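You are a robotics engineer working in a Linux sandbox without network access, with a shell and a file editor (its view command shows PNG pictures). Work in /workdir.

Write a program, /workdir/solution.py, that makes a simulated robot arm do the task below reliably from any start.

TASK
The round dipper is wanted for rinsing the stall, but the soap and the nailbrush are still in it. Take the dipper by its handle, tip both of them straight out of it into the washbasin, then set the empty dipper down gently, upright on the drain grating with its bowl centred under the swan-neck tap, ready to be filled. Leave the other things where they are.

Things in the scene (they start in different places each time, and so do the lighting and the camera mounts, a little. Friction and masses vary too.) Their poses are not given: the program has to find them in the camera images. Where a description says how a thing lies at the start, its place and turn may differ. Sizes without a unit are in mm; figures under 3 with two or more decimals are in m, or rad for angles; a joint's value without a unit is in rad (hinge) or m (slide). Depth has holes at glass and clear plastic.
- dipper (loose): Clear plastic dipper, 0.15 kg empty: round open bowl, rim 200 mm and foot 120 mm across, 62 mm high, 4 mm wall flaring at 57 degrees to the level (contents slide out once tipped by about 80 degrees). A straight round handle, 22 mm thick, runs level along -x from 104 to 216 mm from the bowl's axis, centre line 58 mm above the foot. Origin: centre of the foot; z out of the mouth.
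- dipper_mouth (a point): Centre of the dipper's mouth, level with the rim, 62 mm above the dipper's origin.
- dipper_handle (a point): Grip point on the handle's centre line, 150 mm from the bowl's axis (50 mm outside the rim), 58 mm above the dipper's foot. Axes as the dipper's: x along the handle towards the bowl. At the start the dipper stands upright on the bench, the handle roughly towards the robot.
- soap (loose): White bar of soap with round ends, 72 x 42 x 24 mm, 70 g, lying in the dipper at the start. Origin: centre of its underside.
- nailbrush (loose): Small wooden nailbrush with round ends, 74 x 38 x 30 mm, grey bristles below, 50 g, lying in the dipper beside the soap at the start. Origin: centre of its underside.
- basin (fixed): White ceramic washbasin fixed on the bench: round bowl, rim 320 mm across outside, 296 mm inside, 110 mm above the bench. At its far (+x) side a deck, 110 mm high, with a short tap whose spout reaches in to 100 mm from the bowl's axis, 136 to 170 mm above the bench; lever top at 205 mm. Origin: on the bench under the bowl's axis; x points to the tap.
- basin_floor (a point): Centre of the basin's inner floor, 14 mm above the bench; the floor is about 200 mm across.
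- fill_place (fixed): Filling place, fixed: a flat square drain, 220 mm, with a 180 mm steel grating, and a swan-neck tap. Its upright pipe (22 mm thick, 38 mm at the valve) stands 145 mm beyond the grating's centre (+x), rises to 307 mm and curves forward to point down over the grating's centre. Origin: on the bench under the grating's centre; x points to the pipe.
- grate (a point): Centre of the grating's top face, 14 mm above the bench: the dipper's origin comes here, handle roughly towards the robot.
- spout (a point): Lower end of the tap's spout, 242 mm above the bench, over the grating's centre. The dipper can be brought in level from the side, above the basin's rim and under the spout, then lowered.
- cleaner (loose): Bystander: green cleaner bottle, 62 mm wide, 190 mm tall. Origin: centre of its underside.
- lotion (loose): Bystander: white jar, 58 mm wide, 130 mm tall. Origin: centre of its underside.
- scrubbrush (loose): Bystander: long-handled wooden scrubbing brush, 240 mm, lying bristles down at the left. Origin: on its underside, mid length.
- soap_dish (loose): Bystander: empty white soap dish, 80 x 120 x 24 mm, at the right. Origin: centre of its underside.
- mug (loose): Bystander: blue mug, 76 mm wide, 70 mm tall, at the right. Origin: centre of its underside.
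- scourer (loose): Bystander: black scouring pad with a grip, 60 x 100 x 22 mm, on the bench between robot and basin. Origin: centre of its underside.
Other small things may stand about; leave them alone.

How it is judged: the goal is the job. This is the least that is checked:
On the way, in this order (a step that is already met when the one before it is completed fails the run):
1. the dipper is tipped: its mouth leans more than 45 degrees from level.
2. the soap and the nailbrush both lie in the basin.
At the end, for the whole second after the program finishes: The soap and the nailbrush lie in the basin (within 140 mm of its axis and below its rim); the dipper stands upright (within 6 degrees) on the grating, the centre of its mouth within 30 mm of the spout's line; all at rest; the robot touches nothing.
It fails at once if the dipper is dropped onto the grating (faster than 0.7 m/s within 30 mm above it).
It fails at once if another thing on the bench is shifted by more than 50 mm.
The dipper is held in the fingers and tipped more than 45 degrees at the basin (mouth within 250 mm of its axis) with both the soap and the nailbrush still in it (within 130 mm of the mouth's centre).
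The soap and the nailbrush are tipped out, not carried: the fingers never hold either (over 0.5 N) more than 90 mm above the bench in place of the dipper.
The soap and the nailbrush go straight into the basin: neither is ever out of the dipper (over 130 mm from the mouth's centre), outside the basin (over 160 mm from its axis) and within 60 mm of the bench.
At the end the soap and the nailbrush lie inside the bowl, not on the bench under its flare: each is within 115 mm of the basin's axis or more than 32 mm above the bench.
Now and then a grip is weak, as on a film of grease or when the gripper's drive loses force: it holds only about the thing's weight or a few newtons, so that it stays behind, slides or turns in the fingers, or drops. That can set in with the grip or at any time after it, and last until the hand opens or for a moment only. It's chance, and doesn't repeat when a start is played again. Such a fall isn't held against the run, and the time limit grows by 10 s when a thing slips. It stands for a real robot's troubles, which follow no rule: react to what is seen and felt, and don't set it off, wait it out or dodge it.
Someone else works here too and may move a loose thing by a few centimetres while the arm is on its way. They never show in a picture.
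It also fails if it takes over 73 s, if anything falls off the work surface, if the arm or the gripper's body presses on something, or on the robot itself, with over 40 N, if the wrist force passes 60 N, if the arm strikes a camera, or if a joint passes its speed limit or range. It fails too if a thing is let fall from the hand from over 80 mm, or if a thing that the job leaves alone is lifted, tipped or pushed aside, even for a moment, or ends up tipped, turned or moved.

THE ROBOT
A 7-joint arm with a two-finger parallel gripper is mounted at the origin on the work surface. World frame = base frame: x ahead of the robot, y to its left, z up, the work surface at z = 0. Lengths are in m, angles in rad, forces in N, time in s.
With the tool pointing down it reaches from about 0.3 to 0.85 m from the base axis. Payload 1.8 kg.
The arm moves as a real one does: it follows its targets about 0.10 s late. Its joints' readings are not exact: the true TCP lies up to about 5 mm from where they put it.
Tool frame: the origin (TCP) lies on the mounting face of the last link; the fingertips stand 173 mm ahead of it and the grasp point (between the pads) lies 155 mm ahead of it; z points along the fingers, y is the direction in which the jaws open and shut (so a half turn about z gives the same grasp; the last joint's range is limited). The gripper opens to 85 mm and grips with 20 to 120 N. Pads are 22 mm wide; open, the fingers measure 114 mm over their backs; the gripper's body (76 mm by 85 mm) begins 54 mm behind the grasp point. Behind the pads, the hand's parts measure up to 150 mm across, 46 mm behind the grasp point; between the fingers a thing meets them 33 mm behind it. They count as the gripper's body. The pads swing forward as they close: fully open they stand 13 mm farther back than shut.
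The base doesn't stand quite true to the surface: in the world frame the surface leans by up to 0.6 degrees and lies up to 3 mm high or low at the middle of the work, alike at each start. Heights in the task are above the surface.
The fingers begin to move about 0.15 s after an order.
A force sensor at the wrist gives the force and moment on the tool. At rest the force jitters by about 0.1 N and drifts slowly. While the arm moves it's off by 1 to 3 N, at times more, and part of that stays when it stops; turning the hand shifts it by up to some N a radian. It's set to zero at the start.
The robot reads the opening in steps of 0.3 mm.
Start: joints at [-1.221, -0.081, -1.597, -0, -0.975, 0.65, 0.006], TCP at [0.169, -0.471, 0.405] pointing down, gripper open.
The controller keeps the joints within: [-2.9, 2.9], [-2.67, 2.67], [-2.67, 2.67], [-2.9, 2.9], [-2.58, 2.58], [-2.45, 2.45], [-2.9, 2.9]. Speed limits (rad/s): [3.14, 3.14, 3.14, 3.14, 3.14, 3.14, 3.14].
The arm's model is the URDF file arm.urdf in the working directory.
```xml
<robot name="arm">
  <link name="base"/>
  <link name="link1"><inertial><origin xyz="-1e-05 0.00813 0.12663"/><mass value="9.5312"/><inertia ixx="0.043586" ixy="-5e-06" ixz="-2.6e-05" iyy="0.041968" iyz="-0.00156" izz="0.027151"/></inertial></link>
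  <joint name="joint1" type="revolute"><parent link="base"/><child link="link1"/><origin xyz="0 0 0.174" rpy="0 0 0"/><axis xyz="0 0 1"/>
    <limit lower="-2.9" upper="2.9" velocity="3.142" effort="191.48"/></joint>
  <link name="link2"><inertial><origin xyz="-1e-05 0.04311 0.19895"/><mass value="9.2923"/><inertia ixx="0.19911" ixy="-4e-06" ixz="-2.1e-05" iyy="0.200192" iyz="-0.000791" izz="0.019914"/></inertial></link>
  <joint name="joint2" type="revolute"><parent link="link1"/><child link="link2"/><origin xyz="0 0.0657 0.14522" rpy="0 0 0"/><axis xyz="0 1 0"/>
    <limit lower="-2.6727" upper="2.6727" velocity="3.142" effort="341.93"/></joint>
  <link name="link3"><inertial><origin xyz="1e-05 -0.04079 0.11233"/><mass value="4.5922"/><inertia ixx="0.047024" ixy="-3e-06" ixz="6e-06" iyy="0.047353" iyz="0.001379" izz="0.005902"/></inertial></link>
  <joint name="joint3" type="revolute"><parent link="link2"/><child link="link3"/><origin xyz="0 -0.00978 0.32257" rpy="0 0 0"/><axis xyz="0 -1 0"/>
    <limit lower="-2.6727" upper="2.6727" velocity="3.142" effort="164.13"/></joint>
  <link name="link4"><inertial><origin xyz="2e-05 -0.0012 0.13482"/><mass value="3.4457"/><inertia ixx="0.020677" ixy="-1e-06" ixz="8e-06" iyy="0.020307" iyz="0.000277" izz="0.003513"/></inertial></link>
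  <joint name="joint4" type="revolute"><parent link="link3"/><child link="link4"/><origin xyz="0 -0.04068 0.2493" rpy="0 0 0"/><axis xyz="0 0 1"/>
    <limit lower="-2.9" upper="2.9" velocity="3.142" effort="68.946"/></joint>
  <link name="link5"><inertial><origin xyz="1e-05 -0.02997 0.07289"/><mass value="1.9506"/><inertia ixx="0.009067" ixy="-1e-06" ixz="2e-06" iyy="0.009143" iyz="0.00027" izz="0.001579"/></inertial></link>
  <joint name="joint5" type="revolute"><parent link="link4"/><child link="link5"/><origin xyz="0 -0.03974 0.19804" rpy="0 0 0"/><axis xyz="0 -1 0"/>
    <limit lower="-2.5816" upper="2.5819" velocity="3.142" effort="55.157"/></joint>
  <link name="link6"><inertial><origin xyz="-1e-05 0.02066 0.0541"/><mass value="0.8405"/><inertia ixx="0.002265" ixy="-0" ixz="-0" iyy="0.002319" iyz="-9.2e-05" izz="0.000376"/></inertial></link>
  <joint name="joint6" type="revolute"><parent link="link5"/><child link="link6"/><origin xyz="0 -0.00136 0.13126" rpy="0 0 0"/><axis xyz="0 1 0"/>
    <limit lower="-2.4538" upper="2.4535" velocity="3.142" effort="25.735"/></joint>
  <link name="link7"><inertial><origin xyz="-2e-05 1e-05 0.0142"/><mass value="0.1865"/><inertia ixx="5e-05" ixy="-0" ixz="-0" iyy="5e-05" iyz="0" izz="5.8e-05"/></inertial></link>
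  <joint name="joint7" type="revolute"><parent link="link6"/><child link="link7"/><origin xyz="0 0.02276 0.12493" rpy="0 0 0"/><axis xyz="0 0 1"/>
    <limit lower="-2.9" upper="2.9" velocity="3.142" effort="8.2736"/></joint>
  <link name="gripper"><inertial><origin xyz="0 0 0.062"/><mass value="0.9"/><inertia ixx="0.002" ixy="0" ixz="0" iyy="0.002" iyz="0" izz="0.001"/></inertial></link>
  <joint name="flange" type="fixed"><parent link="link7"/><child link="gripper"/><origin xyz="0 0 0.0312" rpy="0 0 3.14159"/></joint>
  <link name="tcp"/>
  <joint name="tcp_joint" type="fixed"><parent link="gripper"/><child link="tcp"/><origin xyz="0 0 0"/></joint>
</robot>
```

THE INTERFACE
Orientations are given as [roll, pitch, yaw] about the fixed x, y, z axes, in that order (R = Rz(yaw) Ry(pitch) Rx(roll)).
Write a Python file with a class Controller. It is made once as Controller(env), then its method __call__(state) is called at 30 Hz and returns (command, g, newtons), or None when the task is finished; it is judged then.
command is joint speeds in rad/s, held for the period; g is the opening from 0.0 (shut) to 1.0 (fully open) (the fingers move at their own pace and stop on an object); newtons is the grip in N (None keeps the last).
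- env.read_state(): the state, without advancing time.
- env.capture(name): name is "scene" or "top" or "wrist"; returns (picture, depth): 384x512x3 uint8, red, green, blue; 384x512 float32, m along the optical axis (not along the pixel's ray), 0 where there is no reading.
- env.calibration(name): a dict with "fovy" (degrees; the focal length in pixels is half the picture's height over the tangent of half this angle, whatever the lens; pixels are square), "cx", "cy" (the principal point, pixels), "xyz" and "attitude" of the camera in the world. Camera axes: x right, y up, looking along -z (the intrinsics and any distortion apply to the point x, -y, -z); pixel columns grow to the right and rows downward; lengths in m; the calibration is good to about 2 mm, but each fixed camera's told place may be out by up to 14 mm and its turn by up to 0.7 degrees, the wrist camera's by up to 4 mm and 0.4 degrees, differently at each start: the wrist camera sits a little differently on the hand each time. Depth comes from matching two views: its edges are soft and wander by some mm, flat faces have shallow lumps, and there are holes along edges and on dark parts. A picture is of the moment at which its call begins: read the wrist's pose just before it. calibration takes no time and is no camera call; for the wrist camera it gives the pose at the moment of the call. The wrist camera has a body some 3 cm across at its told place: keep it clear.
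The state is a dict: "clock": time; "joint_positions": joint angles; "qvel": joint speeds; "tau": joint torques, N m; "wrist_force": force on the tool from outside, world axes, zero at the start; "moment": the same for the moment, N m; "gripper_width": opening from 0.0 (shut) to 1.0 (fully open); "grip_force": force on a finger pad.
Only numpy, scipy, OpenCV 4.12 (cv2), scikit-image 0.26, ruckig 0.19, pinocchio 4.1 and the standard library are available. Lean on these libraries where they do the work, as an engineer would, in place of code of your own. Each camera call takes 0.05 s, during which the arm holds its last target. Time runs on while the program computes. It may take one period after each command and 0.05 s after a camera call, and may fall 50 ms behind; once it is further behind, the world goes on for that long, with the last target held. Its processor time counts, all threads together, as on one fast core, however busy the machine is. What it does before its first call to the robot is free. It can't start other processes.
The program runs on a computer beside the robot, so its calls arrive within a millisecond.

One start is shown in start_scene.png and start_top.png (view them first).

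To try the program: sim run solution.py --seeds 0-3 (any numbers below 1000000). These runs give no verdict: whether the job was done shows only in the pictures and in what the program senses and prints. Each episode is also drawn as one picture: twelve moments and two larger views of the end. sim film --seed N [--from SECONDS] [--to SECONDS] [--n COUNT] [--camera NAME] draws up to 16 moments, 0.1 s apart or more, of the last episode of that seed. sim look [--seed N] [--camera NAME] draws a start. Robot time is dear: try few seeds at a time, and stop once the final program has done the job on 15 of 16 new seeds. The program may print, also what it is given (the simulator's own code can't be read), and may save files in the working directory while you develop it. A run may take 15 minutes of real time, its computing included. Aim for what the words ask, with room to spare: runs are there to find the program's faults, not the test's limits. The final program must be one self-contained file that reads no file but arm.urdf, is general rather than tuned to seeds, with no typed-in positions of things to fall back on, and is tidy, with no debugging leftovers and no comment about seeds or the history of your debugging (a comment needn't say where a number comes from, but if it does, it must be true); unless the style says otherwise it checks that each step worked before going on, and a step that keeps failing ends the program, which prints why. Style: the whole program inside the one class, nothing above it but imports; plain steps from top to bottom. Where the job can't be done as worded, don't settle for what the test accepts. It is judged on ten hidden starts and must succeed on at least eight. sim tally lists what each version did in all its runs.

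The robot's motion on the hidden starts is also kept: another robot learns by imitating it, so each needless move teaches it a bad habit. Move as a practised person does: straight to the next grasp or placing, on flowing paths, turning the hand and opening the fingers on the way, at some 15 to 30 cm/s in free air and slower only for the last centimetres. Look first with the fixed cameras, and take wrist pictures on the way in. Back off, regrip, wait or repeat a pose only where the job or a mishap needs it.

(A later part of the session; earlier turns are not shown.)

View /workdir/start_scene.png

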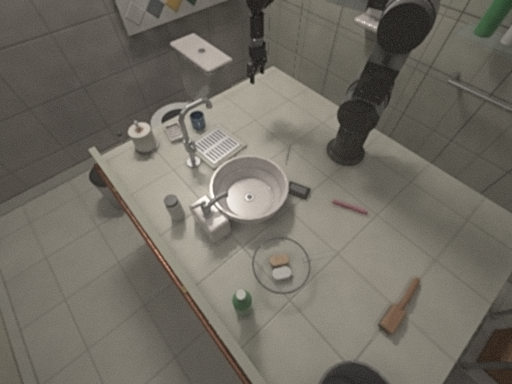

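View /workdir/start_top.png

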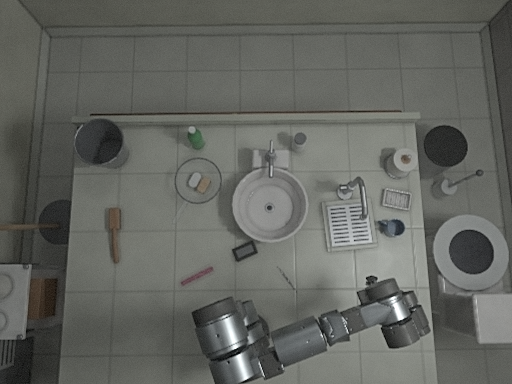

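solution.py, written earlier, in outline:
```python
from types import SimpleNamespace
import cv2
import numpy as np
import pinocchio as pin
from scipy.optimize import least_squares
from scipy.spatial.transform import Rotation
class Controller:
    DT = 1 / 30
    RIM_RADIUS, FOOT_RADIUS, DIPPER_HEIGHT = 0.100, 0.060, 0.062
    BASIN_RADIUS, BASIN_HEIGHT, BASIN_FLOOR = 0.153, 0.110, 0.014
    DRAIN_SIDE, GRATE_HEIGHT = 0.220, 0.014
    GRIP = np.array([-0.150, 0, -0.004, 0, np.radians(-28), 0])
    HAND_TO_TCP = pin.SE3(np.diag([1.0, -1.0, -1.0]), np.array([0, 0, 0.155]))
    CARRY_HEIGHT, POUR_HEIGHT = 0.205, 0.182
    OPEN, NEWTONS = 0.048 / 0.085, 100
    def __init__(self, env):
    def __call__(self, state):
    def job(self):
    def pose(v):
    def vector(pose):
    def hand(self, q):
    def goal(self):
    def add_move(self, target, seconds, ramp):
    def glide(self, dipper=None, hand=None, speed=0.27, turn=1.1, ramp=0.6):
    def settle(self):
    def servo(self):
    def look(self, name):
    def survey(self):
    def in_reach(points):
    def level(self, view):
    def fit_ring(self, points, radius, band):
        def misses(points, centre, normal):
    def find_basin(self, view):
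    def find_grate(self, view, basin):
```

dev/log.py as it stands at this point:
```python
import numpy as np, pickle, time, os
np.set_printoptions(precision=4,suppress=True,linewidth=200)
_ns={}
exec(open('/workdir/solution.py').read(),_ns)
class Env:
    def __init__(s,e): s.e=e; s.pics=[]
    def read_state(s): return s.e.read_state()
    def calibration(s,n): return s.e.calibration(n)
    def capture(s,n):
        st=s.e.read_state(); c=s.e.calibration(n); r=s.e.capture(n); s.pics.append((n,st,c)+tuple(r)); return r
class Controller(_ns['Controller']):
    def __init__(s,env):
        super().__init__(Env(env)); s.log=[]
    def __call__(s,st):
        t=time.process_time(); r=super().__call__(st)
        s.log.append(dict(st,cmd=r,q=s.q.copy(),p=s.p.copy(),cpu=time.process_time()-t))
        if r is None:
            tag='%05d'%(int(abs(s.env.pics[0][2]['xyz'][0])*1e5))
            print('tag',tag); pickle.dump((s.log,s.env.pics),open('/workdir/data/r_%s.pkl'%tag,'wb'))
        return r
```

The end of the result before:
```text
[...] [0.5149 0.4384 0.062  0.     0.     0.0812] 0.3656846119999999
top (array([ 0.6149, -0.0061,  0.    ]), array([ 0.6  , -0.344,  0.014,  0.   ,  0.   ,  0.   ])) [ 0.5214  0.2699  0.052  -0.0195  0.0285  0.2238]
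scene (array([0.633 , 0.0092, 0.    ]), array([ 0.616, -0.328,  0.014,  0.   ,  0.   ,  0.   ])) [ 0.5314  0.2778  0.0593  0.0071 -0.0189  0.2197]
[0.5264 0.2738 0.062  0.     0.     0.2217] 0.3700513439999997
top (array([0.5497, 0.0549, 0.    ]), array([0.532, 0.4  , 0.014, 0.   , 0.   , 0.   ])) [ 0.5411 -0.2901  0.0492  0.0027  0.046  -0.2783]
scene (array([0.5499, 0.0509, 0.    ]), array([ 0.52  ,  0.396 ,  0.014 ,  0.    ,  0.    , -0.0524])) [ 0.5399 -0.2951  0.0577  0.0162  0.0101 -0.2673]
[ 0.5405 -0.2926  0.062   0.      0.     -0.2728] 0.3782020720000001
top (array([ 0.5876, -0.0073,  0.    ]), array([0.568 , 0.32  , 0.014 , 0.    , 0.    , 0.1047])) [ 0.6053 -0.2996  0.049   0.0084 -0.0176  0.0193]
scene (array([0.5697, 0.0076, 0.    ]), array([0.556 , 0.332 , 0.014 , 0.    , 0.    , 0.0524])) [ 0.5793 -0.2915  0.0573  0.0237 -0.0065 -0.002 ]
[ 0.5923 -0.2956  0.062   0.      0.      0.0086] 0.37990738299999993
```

```bash
cd /workdir; sim run dev/log.py --seeds 1,6 || sim run dev/log.py --seeds 1-1; ls pics
```

```text
seed 1: ran (16.67 s, 0.28 s of it while the program computed)
  peaks (forces smoothed over 0.04 s; joint_speed as a share of its limit): {'wrist_N': 7.6, 'joint_speed': 0.54}
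  printed:
    top (array([0.5551, 0.0796, 0.    ]), array([0.524, 0.384, 0.014, 0.   , 0.   , 0.   ])) [ 0.5084 -0.4543  0.0477 -0.0376 -0.0368 -0.0341]
    scene (array([0.578 , 0.0565, 0.    ]), array([0.548, 0.356, 0.014, 0.   , 0.   , 0.   ])) [ 0.5279 -0.4781  0.0565  0.0193  0.0123 -0.0591]
    wrist [ 0.524  -0.4718  0.0668  0.0019  0.0041 -0.0491]
    wrist [ 0.5234 -0.4718  0.0661 -0.0008  0.0036 -0.0431]
    top [ 0.5101 -0.4542  0.0551  0.0219  0.071  -0.0858]
    scene [ 0.528  -0.477   0.0572  0.0006 -0.0024 -0.0357]
    top [ 0.0133 -0.0176  0.011 ] [0.5684 0.062  0.011 ] [0.5373 0.3664 0.025 ]
    scene [-0.0046  0.0052  0.009 ] [0.5734 0.0617 0.009 ] [0.5434 0.3612 0.023 ]
    held [ 0.5244 -0.4722  0.066  -0.0017  0.004  -0.0465]
    held [ 0.5239 -0.4729  0.1286 -0.0079  0.0245 -0.049 ]
    wrist [ 0.5209  0.2596  0.1974 -0.004   0.025   0.1794]
    top [ 0.5092  0.2943  0.1736 -0.0835  0.0231  0.1851]
    down [ 0.     -0.     -0.0085]
    wrist [0.5453 0.3705 0.0848 0.0062 0.0007 0.3015]
    top [ 0.5347  0.3927  0.0544 -0.0279  0.0924  0.3181]
    scene [ 0.5528  0.3632  0.0739  0.0069 -0.0081  0.2935]
    tag 22827
seed 6: ran (17.75 s, 0.32 s of it while the program computed)
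  peaks (forces smoothed over 0.04 s; joint_speed as a share of its limit): {'wrist_N': 4.55, 'joint_speed': 0.39}
  printed:
    top (array([ 0.6149, -0.0061,  0.    ]), array([ 0.6  , -0.344,  0.014,  0.   ,  0.   ,  0.   ])) [ 0.5214  0.2699  0.052  -0.0195  0.0285  0.2238]
    scene (array([0.6327, 0.0095, 0.    ]), array([ 0.616, -0.328,  0.014,  0.   ,  0.   ,  0.   ])) [ 0.532   0.2776  0.0591  0.0189 -0.0101  0.2184]
    wrist [0.5234 0.2752 0.0733 0.0013 0.0008 0.2169]
    wrist [0.5241 0.2763 0.0728 0.0077 0.0023 0.219 ]
    top [ 0.522   0.2703  0.0499 -0.0044  0.0011  0.2204]
    scene [0.5322 0.2778 0.0588 0.0119 0.0003 0.218 ]
    top [0.002  0.006  0.0229] [ 0.617  -0.0001  0.0229] [ 0.602  -0.338   0.0369]
    scene [-0.0082 -0.0015  0.014 ] [0.6246 0.008  0.014 ] [ 0.6078 -0.3295  0.028 ]
    held [0.5255 0.2768 0.0723 0.0061 0.0064 0.2202]
    held [ 0.5247  0.2782  0.1285 -0.      0.0228  0.2241]
    wrist [ 0.5796 -0.2302  0.2018  0.0034  0.0144 -0.164 ]
    top [ 0.5794 -0.2526  0.1736  0.089   0.0427 -0.1809]
    down [-0.    -0.    -0.012]
    wrist [ 0.6063 -0.336   0.0849  0.0032 -0.0013 -0.2425]
    top [ 0.6084 -0.3462  0.0611  0.011   0.1063 -0.2624]
    scene [ 0.6167 -0.3353  0.0717  0.0319 -0.0044 -0.25  ]
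    tag 26754
seed 1 drawn, picture: /workdir/pics/film_10_1.png
seed 6 drawn, picture: /workdir/pics/film_10_6.png
2 run
film_10_1.png
film_10_6.png
```

View /workdir/pics/film_10_1.png

View /workdir/pics/film_10_6.png

```bash
cd /workdir; cat > dev/show.py <<'E'
import pickle,sys,cv2,numpy as np,pinocchio as pin
sys.path.insert(0,'.'); np.set_printoptions(precision=3,suppress=True,linewidth=220)
from solution import Controller
c=Controller(None)
log,pics=pickle.load(open('data/r_%s.pkl'%sys.argv[1],'rb'))
t0,t1,st=map(float,sys.argv[2:5])
for l in log[::int(st)]:
  if t0<=l['clock']<=t1:
    H=c.hand(l['joint_positions']); G=c.hand(l['q'])
    print('%.2f'%l['clock'],H.translation,((G.translation-H.translation)*1e3).round(0),'F',l['wrist_force'].round(1),'M',(H.rotation.T@l['moment']).round(2),'w%.1f g%.0f cpu%.0f qv%.2f'%(l['gripper_width']*85,l['grip_force'],l['cpu']*1e3,abs(l['qvel']).max()))
ims=[]
for n,s,ca,im,dep in pics:
  if n=='wrist' or len(sys.argv)>5:
    vv=cv2.applyColorMap(np.clip(dep/.5*255 if n=='wrist' else (dep-.8)*220,0,255).astype(np.uint8),cv2.COLORMAP_JET); vv[dep==0]=0
    im=im[...,::-1].copy(); cv2.putText(im,'%.2f'%s['clock'],(5,20),0,.7,(0,0,255),2); ims.append(np.hstack([im,vv]))
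ims=ims[-10:]
if len(ims)%2: ims.append(ims[0]*0)
cv2.imwrite('dev/a.png',np.vstack([np.hstack(ims[i:i+2]) for i in range(0,len(ims),2)]))
E
python3 dev/show.py 22827 0 20 4
```

View /workdir/dev/a.png

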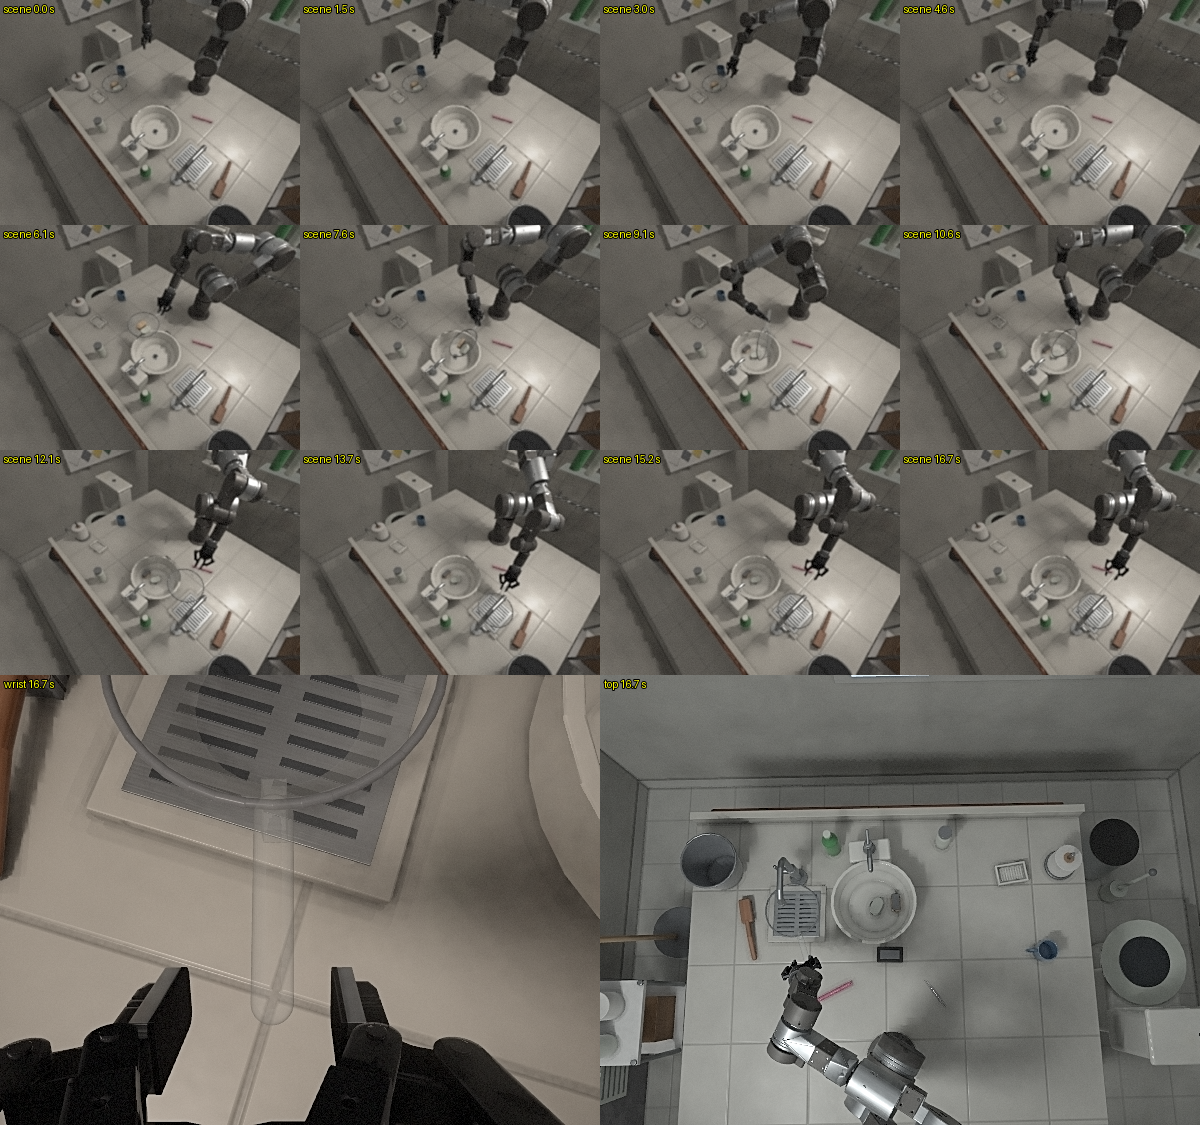

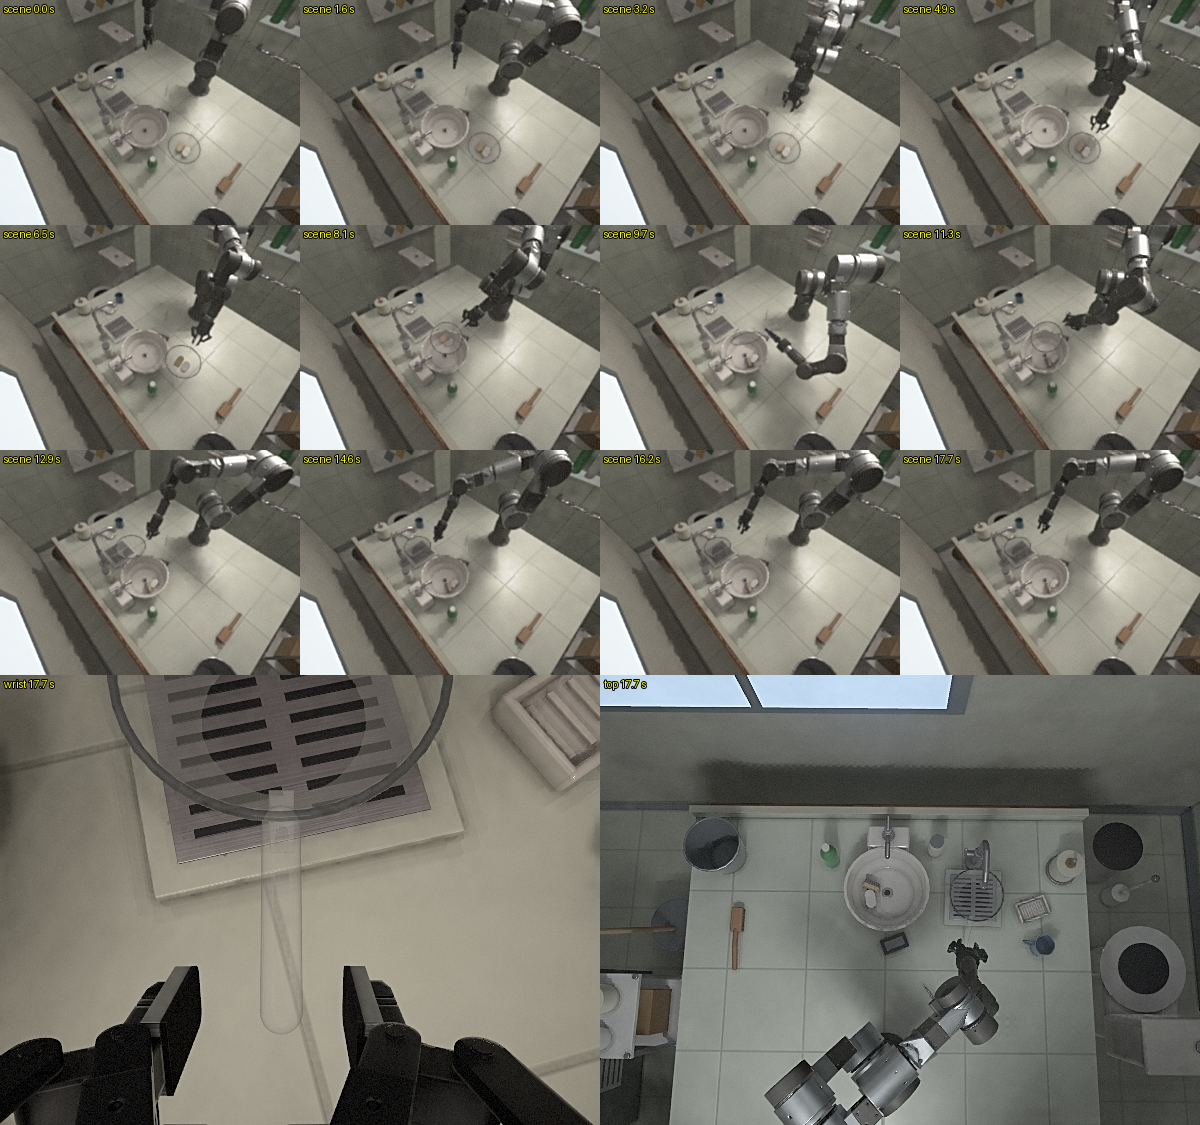

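```text
0.00 [ 0.169 -0.469  0.247] [ 0.  0. -0.] F [0. 0. 0.] M [0.01 0.   0.  ] w85.1 g0 cpu457 qv0.00
0.51 [ 0.169 -0.469  0.247] [ 1.  0. -0.] F [0.1 0.3 0.2] M [0.01 0.   0.  ] w85.1 g0 cpu0 qv0.00
0.64 [ 0.169 -0.469  0.247] [ 9.  0. -2.] F [-0.5 -0.  -0.5] M [-0.03  0.02  0.  ] w70.6 g0 cpu0 qv0.22
0.78 [ 0.179 -0.471  0.248] [16.  3. -8.] F [-0.2  0.7 -1.3] M [-0.03  0.02 -0.  ] w51.3 g0 cpu0 qv0.59
0.91 [ 0.197 -0.471  0.245] [ 21.   4. -10.] F [-0.5  1.3 -0.8] M [-0.03  0.03  0.01] w47.9 g0 cpu0 qv0.90
1.04 [ 0.218 -0.47   0.239] [ 22.   4. -10.] F [-0.6  0.   2.1] M [-0.06  0.06  0.01] w47.9 g0 cpu0 qv1.02
1.18 [ 0.24  -0.469  0.234] [ 23.   4. -10.] F [-1.8 -0.1 -1.8] M [-0.08  0.11  0.02] w47.9 g0 cpu0 qv1.05
1.31 [ 0.263 -0.468  0.229] [ 23.   5. -11.] F [-0.6  1.1  2. ] M [-0.09  0.15  0.01] w47.9 g0 cpu0 qv1.08
1.44 [ 0.286 -0.467  0.225] [ 22.   5. -13.] F [ 2.7  2.  -0.9] M [-0.08  0.2   0.01] w47.9 g0 cpu0 qv1.10
1.62 [ 0.316 -0.465  0.218] [ 16.   4. -11.] F [ 1.1  1.8 -0.9] M [-0.05  0.15  0.01] w47.9 g0 cpu0 qv0.58
1.76 [ 0.332 -0.467  0.216] [ 21.   5. -20.] F [-1.1  0.4  1.4] M [-0.07  0.25  0.02] w47.9 g0 cpu0 qv1.05
1.89 [ 0.353 -0.467  0.204] [ 15.   4. -29.] F [-0.4  1.4  2.6] M [-0.    0.29  0.01] w47.9 g0 cpu0 qv0.90
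2.02 [ 0.367 -0.468  0.182] [  6.   4. -30.] F [-0.2  1.2  0. ] M [0.01 0.32 0.02] w47.9 g0 cpu0 qv0.52
2.21 [ 0.372 -0.467  0.151] [  2.   3. -23.] F [ 0.1  3.5 -1.7] M [0.1  0.47 0.02] w47.9 g0 cpu0 qv0.16
2.34 [ 0.375 -0.471  0.135] [ -1.   7. -28.] F [0.1 1.1 1.9] M [-0.05  0.31  0.01] w47.9 g0 cpu1 qv0.24
2.48 [ 0.374 -0.466  0.108] [ -0.   1. -19.] F [ 0.   1.7 -0.6] M [0.06 0.39 0.02] w47.9 g0 cpu0 qv0.22
2.61 [ 0.375 -0.467  0.091] [ -1.   2. -18.] F [-0.1  1.7  1.8] M [0.02 0.35 0.02] w47.9 g0 cpu0 qv0.19
2.74 [ 0.375 -0.467  0.075] [ -1.   2. -11.] F [-0.5  0.8  1.7] M [0.01 0.36 0.02] w47.9 g0 cpu0 qv0.17
2.88 [ 0.374 -0.466  0.066] [-1.  1. -3.] F [-0.2  1.9 -0.3] M [0.04 0.38 0.02] w47.9 g0 cpu0 qv0.05
3.11 [ 0.375 -0.467  0.065] [-1.  2. -3.] F [-0.   1.5  0. ] M [0.04 0.37 0.02] w42.0 g0 cpu0 qv0.01
3.24 [ 0.374 -0.468  0.066] [-1.  3. -3.] F [-0.1  1.1  0.9] M [0.13 0.34 0.01] w22.4 g1 cpu0 qv0.05
3.38 [ 0.374 -0.468  0.066] [-1.  3. -4.] F [-0.   1.8  2.2] M [0.11 0.14 0.06] w19.1 g98 cpu0 qv0.13
3.51 [ 0.374 -0.468  0.066] [-1.  3. -4.] F [0.5 1.9 1.9] M [0.12 0.1  0.06] w19.1 g98 cpu0 qv0.05
3.69 [ 0.374 -0.468  0.066] [-1.  3. -3.] F [0.8 1.7 1.8] M [0.1  0.07 0.06] w19.1 g98 cpu1 qv0.14
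3.83 [ 0.374 -0.468  0.066] [-1.  3.  4.] F [0.9 1.8 1.5] M [0.12 0.07 0.07] w19.1 g98 cpu0 qv0.13
3.96 [ 0.373 -0.466  0.069] [ 1.  1. 18.] F [-0.5  0.7 -4.4] M [-0.11  0.91 -0.01] w18.8 g98 cpu0 qv0.16
4.09 [ 0.372 -0.462  0.086] [ 2. -4. 26.] F [-0.2  2.7 -4.6] M [0.21 1.19 0.06] w18.8 g98 cpu0 qv0.27
4.22 [ 0.373 -0.468  0.117] [ 0.  3. 21.] F [ 0.6 -0.3 -3. ] M [-0.1   0.97 -0.  ] w18.8 g98 cpu0 qv0.28
4.41 [ 0.374 -0.469  0.152] [-1.  4. 12.] F [0.4 1.1 1.2] M [0.01 0.74 0.03] w18.8 g98 cpu0 qv0.10
4.54 [ 0.372 -0.464  0.167] [ 2.  5. 19.] F [ 0.6  2.9 -3. ] M [0.27 1.26 0.08] w18.8 g98 cpu0 qv0.24
4.67 [ 0.372 -0.463  0.192] [ 2. 24.  6.] F [ 0.4 -2.7 -2.5] M [-0.33  0.94 -0.06] w18.8 g98 cpu0 qv0.37
4.81 [ 0.374 -0.444  0.209] [ 1. 37. -8.] F [-0.1  0.1 -0. ] M [-0.1   0.83 -0.  ] w18.8 g98 cpu0 qv0.57
4.94 [ 0.375 -0.41   0.21 ] [ 1. 38. -9.] F [-0.6  1.  -2.1] M [0.03 1.06 0.03] w18.8 g98 cpu0 qv0.68
5.08 [ 0.376 -0.374  0.21 ] [ 1. 37. -9.] F [-1.   1.8 -2.6] M [0.03 1.02 0.02] w18.8 g98 cpu0 qv0.70
5.21 [ 0.377 -0.338  0.211] [  1.  37. -10.] F [ 0.3  1.6 -2.9] M [0.04 1.02 0.02] w18.8 g98 cpu0 qv0.69
5.34 [ 0.378 -0.302  0.211] [  0.  37. -10.] F [-1.1  0.2 -2.6] M [0.02 1.03 0.01] w18.8 g98 cpu0 qv0.69
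5.47 [ 0.379 -0.267  0.211] [  0.  37. -10.] F [-0.1  1.1 -2.3] M [0.03 1.04 0.02] w18.8 g98 cpu1 qv0.68
5.61 [ 0.38  -0.231  0.211] [  0.  36. -10.] F [-0.1  2.2 -2.9] M [0.02 1.03 0.03] w18.8 g98 cpu0 qv0.66
5.74 [ 0.381 -0.195  0.211] [ -0.  36. -10.] F [-0.5  2.5 -3. ] M [0.03 1.01 0.02] w18.8 g98 cpu0 qv0.71
5.88 [ 0.382 -0.159  0.211] [ -0.  36. -10.] F [-0.1  1.2 -2.5] M [0.05 1.01 0.03] w18.8 g98 cpu0 qv0.86
6.01 [ 0.382 -0.123  0.211] [ -0.  35. -10.] F [-0.5  1.2 -1.7] M [0.04 1.02 0.03] w18.8 g98 cpu0 qv1.05
6.14 [ 0.383 -0.087  0.211] [ -0.  35. -10.] F [ 0.8  2.4 -2. ] M [0.04 1.02 0.02] w18.8 g98 cpu0 qv1.25
6.28 [ 0.384 -0.051  0.211] [ -1.  35. -10.] F [-0.1  1.5 -1.6] M [0.04 1.02 0.01] w18.8 g98 cpu0 qv1.41
6.41 [ 0.385 -0.015  0.211] [ -1.  34. -10.] F [ 0.6  2.5 -1.3] M [0.02 1.03 0.01] w18.8 g98 cpu0 qv1.52
6.54 [0.386 0.021 0.212] [ -1.  29. -10.] F [ 0.6  2.6 -1. ] M [0.06 0.82 0.02] w18.8 g98 cpu0 qv1.33
6.67 [0.382 0.053 0.206] [ 4. 17. -2.] F [-1.9  1.4 -4. ] M [0.11 1.26 0.03] w18.8 g98 cpu0 qv0.49
6.81 [0.385 0.072 0.211] [ 1.  4. -1.] F [-0.2  3.7 -4.1] M [0.14 0.86 0.03] w18.8 g98 cpu0 qv0.89
6.94 [0.385 0.077 0.216] [ 2. -2.  0.] F [-1.3  2.4 -2.7] M [-0.15  1.03 -0.02] w18.8 g99 cpu0 qv1.37
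7.08 [0.388 0.074 0.224] [-0. -1. -1.] F [ 0.5  1.4 -0.9] M [-0.37  0.78 -0.06] w18.8 g98 cpu0 qv1.29
7.21 [0.389 0.071 0.229] [ 0.  0. -0.] F [-0.6  1.1 -3.6] M [-0.46  0.77 -0.07] w18.8 g98 cpu0 qv1.03
7.34 [0.391 0.067 0.234] [0. 0. 0.] F [-0.9  0.3 -2.6] M [-0.67  0.63 -0.12] w18.8 g98 cpu0 qv0.81
7.47 [0.393 0.064 0.239] [0. 0. 0.] F [ 0.5  0.7 -1.2] M [-0.8   0.55 -0.18] w18.8 g98 cpu0 qv0.74
7.61 [0.395 0.059 0.243] [ 0. -0.  1.] F [-0.1  0.6 -3.5] M [-0.89  0.43 -0.16] w18.8 g98 cpu0 qv0.77
7.74 [0.398 0.054 0.247] [ 0. -0.  1.] F [-0.1 -0.3 -1. ] M [-1.    0.27 -0.19] w18.8 g98 cpu0 qv0.79
7.88 [0.401 0.049 0.25 ] [ 0. -1.  1.] F [ 0.3  1.  -3.2] M [-1.11  0.15 -0.22] w18.8 g98 cpu0 qv0.79
8.01 [0.404 0.043 0.252] [ 0. -1.  2.] F [-0.5  1.1 -2.2] M [-1.21  0.02 -0.24] w18.8 g98 cpu1 qv0.79
8.14 [0.407 0.038 0.254] [ 1. -2.  1.] F [ 0.6  0.4 -2.6] M [-1.25 -0.12 -0.23] w18.8 g99 cpu0 qv0.79
8.28 [0.41  0.032 0.255] [ 1. -3.  1.] F [-0.2  0.7 -2.9] M [-1.3  -0.26 -0.25] w18.8 g99 cpu1 qv0.77
8.41 [0.413 0.026 0.256] [ 2. -3.  0.] F [ 1.5 -0.  -2.2] M [-1.23 -0.32 -0.22] w18.8 g99 cpu0 qv0.76
8.54 [0.417 0.019 0.255] [ 1. -4.  0.] F [ 0.1  1.  -3.6] M [-1.15 -0.41 -0.17] w18.8 g98 cpu0 qv0.74
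8.68 [0.421 0.012 0.254] [ 1. -4. -0.] F [ 0.1  0.  -3.6] M [-1.08 -0.52 -0.14] w18.8 g103 cpu0 qv0.71
8.81 [0.425 0.006 0.251] [-0. -2.  1.] F [ 1.4 -0.4 -3. ] M [-1.08 -0.6  -0.16] w18.8 g102 cpu0 qv0.58
8.94 [0.427 0.002 0.249] [-1. -0.  3.] F [-0.1  0.2 -3.8] M [-1.09 -0.65 -0.15] w18.8 g102 cpu0 qv0.29
9.07 [0.427 0.001 0.25 ] [-1.  1.  1.] F [ 0.3  0.1 -2.9] M [-1.05 -0.62 -0.15] w18.8 g102 cpu0 qv0.07
9.36 [0.427 0.001 0.252] [-2.  1. -1.] F [ 0.4  0.2 -2.9] M [-1.07 -0.64 -0.15] w18.8 g102 cpu0 qv0.00
9.49 [0.427 0.001 0.252] [-3.  4.  0.] F [ 0.4  0.4 -3.5] M [-1.1  -0.65 -0.15] w18.8 g102 cpu0 qv0.06
9.62 [0.426 0.002 0.252] [-4.  7.  2.] F [ 0.5 -0.6 -2.9] M [-1.12 -0.68 -0.15] w18.8 g102 cpu0 qv0.41
9.76 [0.422 0.007 0.255] [-5. 10.  0.] F [ 1.2 -0.3 -2. ] M [-1.09 -0.59 -0.15] w18.8 g102 cpu0 qv0.74
9.89 [0.418 0.015 0.258] [-5. 11. -2.] F [ 1.  -0.8 -2.1] M [-1.09 -0.48 -0.15] w18.8 g102 cpu0 qv0.89
10.03 [0.414 0.024 0.26 ] [-5. 10. -4.] F [ 1.2 -0.2 -2.2] M [-1.07 -0.37 -0.14] w18.8 g102 cpu0 qv0.91
10.16 [0.409 0.032 0.26 ] [-4.  9. -6.] F [ 0.1  0.  -0.9] M [-1.04 -0.27 -0.14] w18.8 g102 cpu1 qv0.93
10.29 [0.404 0.04  0.258] [-4.  8. -7.] F [ 2.5 -1.1 -1.2] M [-1.   -0.15 -0.13] w18.8 g102 cpu0 qv0.94
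10.43 [0.4   0.048 0.255] [-3.  7. -8.] F [ 0.5 -0.2 -1.1] M [-0.93 -0.03 -0.12] w18.8 g102 cpu0 qv0.95
10.56 [0.396 0.055 0.251] [-2.  6. -9.] F [ 0.3 -0.8 -2.7] M [-0.85  0.07 -0.1 ] w18.8 g102 cpu0 qv0.95
10.69 [0.392 0.062 0.246] [ -1.   5. -10.] F [ 0.2 -0.7 -1.2] M [-0.75  0.19 -0.09] w18.8 g102 cpu0 qv0.93
10.82 [0.389 0.067 0.24 ] [  0.   4. -11.] F [-0.8  2.1 -0.6] M [-0.63  0.3  -0.07] w18.8 g102 cpu0 qv0.88
10.96 [0.386 0.071 0.234] [  2.   2. -11.] F [0.2 1.3 1. ] M [-0.51  0.4  -0.06] w18.8 g102 cpu0 qv0.95
11.09 [0.383 0.074 0.226] [  3.   2. -10.] F [-0.8 -0.1 -0.4] M [-0.38  0.5  -0.04] w18.8 g102 cpu0 qv1.25
11.22 [0.381 0.075 0.218] [ 5.  3. -9.] F [ 0.1  2.3 -0.8] M [-0.26  0.57 -0.03] w18.8 g102 cpu0 qv1.59
11.36 [0.38  0.079 0.21 ] [ 5. 11. -7.] F [ 0.5  1.4 -1.1] M [-0.18  0.65 -0.02] w18.8 g102 cpu0 qv1.68
11.49 [0.379 0.091 0.205] [ 4. 21. -3.] F [ 0.2  0.5 -2.3] M [-0.09  0.67 -0.01] w18.8 g102 cpu0 qv1.29
11.62 [0.379 0.114 0.205] [ 3. 27. -4.] F [-0.1  0.5 -0.1] M [-0.    0.56  0.01] w18.8 g102 cpu0 qv0.84
11.76 [0.375 0.141 0.199] [ 6. 31.  2.] F [ 0.1 -0.1 -1.6] M [-0.04  0.88 -0.  ] w18.8 g102 cpu0 qv0.64
11.89 [0.375 0.171 0.2  ] [ 4. 31.  1.] F [-0.7  2.9  0.8] M [0.04 0.67 0.02] w18.8 g102 cpu0 qv0.56
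12.03 [0.374 0.2   0.2  ] [ 4. 32.  1.] F [ 1.7  0.5 -1.2] M [0.02 0.72 0.01] w18.8 g102 cpu0 qv0.48
12.16 [0.373 0.23  0.2  ] [ 4. 33.  1.] F [ 0.1  2.  -2.1] M [0.02 0.71 0.01] w18.8 g102 cpu51 qv0.45
12.39 [0.375 0.26  0.201] [ 3. 31. -5.] F [ 0.6 -1.7 -1.1] M [-0.22  0.83 -0.02] w18.8 g102 cpu0 qv0.41
12.53 [0.378 0.291 0.199] [  3.  20. -19.] F [-0.8  2.5  1.4] M [0.13 0.59 0.04] w18.8 g102 cpu0 qv0.50
12.66 [0.38  0.308 0.18 ] [  6.  11. -24.] F [-0.4  1.4 -0.6] M [0.09 0.77 0.03] w18.8 g102 cpu0 qv0.45
12.79 [0.386 0.32  0.161] [  4.   0. -29.] F [-0.1  1.5  0.6] M [0.09 0.56 0.02] w18.8 g102 cpu0 qv0.32
12.93 [0.39  0.321 0.137] [  5.  -0. -27.] F [1.3 1.4 0.3] M [-0.01  0.75  0.02] w18.8 g102 cpu0 qv0.31
13.06 [0.394 0.321 0.114] [  3.  -1. -18.] F [-0.6  1.9 -1.5] M [0.01 0.74 0.01] w18.8 g102 cpu0 qv0.29
13.19 [0.396 0.321 0.098] [ 0. -1. -8.] F [-0.4  1.7 -1.8] M [-0.01  0.79  0.01] w18.8 g102 cpu0 qv0.12
13.32 [0.398 0.322 0.095] [-1. -2. -8.] F [ 0.2  2.1 -1.2] M [0.04 0.7  0.02] w18.8 g102 cpu0 qv0.06
13.46 [0.399 0.322 0.091] [-2. -2. -8.] F [-0.2  1.  -0.9] M [0.02 0.72 0.02] w18.8 g102 cpu1 qv0.06
13.59 [0.399 0.322 0.086] [-2. -2. -7.] F [-0.4  1.  -1.3] M [0.01 0.73 0.01] w18.8 g102 cpu0 qv0.06
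13.72 [0.399 0.322 0.082] [-2. -2. -8.] F [-0.8  0.8  2. ] M [-0.08  0.28  0.01] w18.8 g102 cpu0 qv0.05
13.86 [0.4   0.324 0.08 ] [-4. -4. -6.] F [-1.5  0.8  6.5] M [-0.12 -0.39 -0.  ] w18.8 g103 cpu0 qv0.04
13.99 [0.4   0.323 0.079] [-3. -3. -5.] F [0.2 2.1 1.3] M [0.06 0.33 0.02] w24.7 g0 cpu0 qv0.03
14.12 [0.399 0.322 0.077] [-2. -2. -3.] F [-0.   1.7  0.6] M [0.02 0.36 0.02] w44.3 g0 cpu0 qv0.01
14.26 [0.399 0.322 0.077] [-2. -2. -3.] F [-0.3  1.2  0.6] M [0.02 0.37 0.02] w47.9 g0 cpu0 qv0.00
14.39 [0.399 0.322 0.077] [-3. -2. -2.] F [-0.1  1.6  0.7] M [0.02 0.34 0.01] w47.9 g0 cpu0 qv0.00
14.53 [0.399 0.322 0.077] [-7. -3.  6.] F [ 0.1  2.7 -0. ] M [0.05 0.31 0.02] w47.9 g0 cpu0 qv0.07
14.66 [0.392 0.317 0.085] [-12.  -2.  19.] F [ 0.9  1.2 -0.4] M [-0.    0.39  0.03] w47.9 g0 cpu0 qv0.40
14.79 [0.381 0.315 0.108] [-16.  -4.  25.] F [1.4 0.8 0. ] M [0.02 0.36 0.02] w47.9 g0 cpu0 qv0.64
14.93 [0.366 0.31  0.136] [-12.  -3.  18.] F [-0.3  0.7  0.8] M [0.03 0.34 0.01] w47.9 g0 cpu0 qv0.57
15.06 [0.355 0.306 0.155] [-5. -0.  8.] F [-0.3  2.   1.6] M [0.01 0.36 0.02] w47.9 g0 cpu0 qv0.28
15.19 [0.351 0.306 0.163] [-2. -0.  0.] F [-0.6  1.2  0.2] M [0.02 0.36 0.02] w47.9 g0 cpu0 qv0.05
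```

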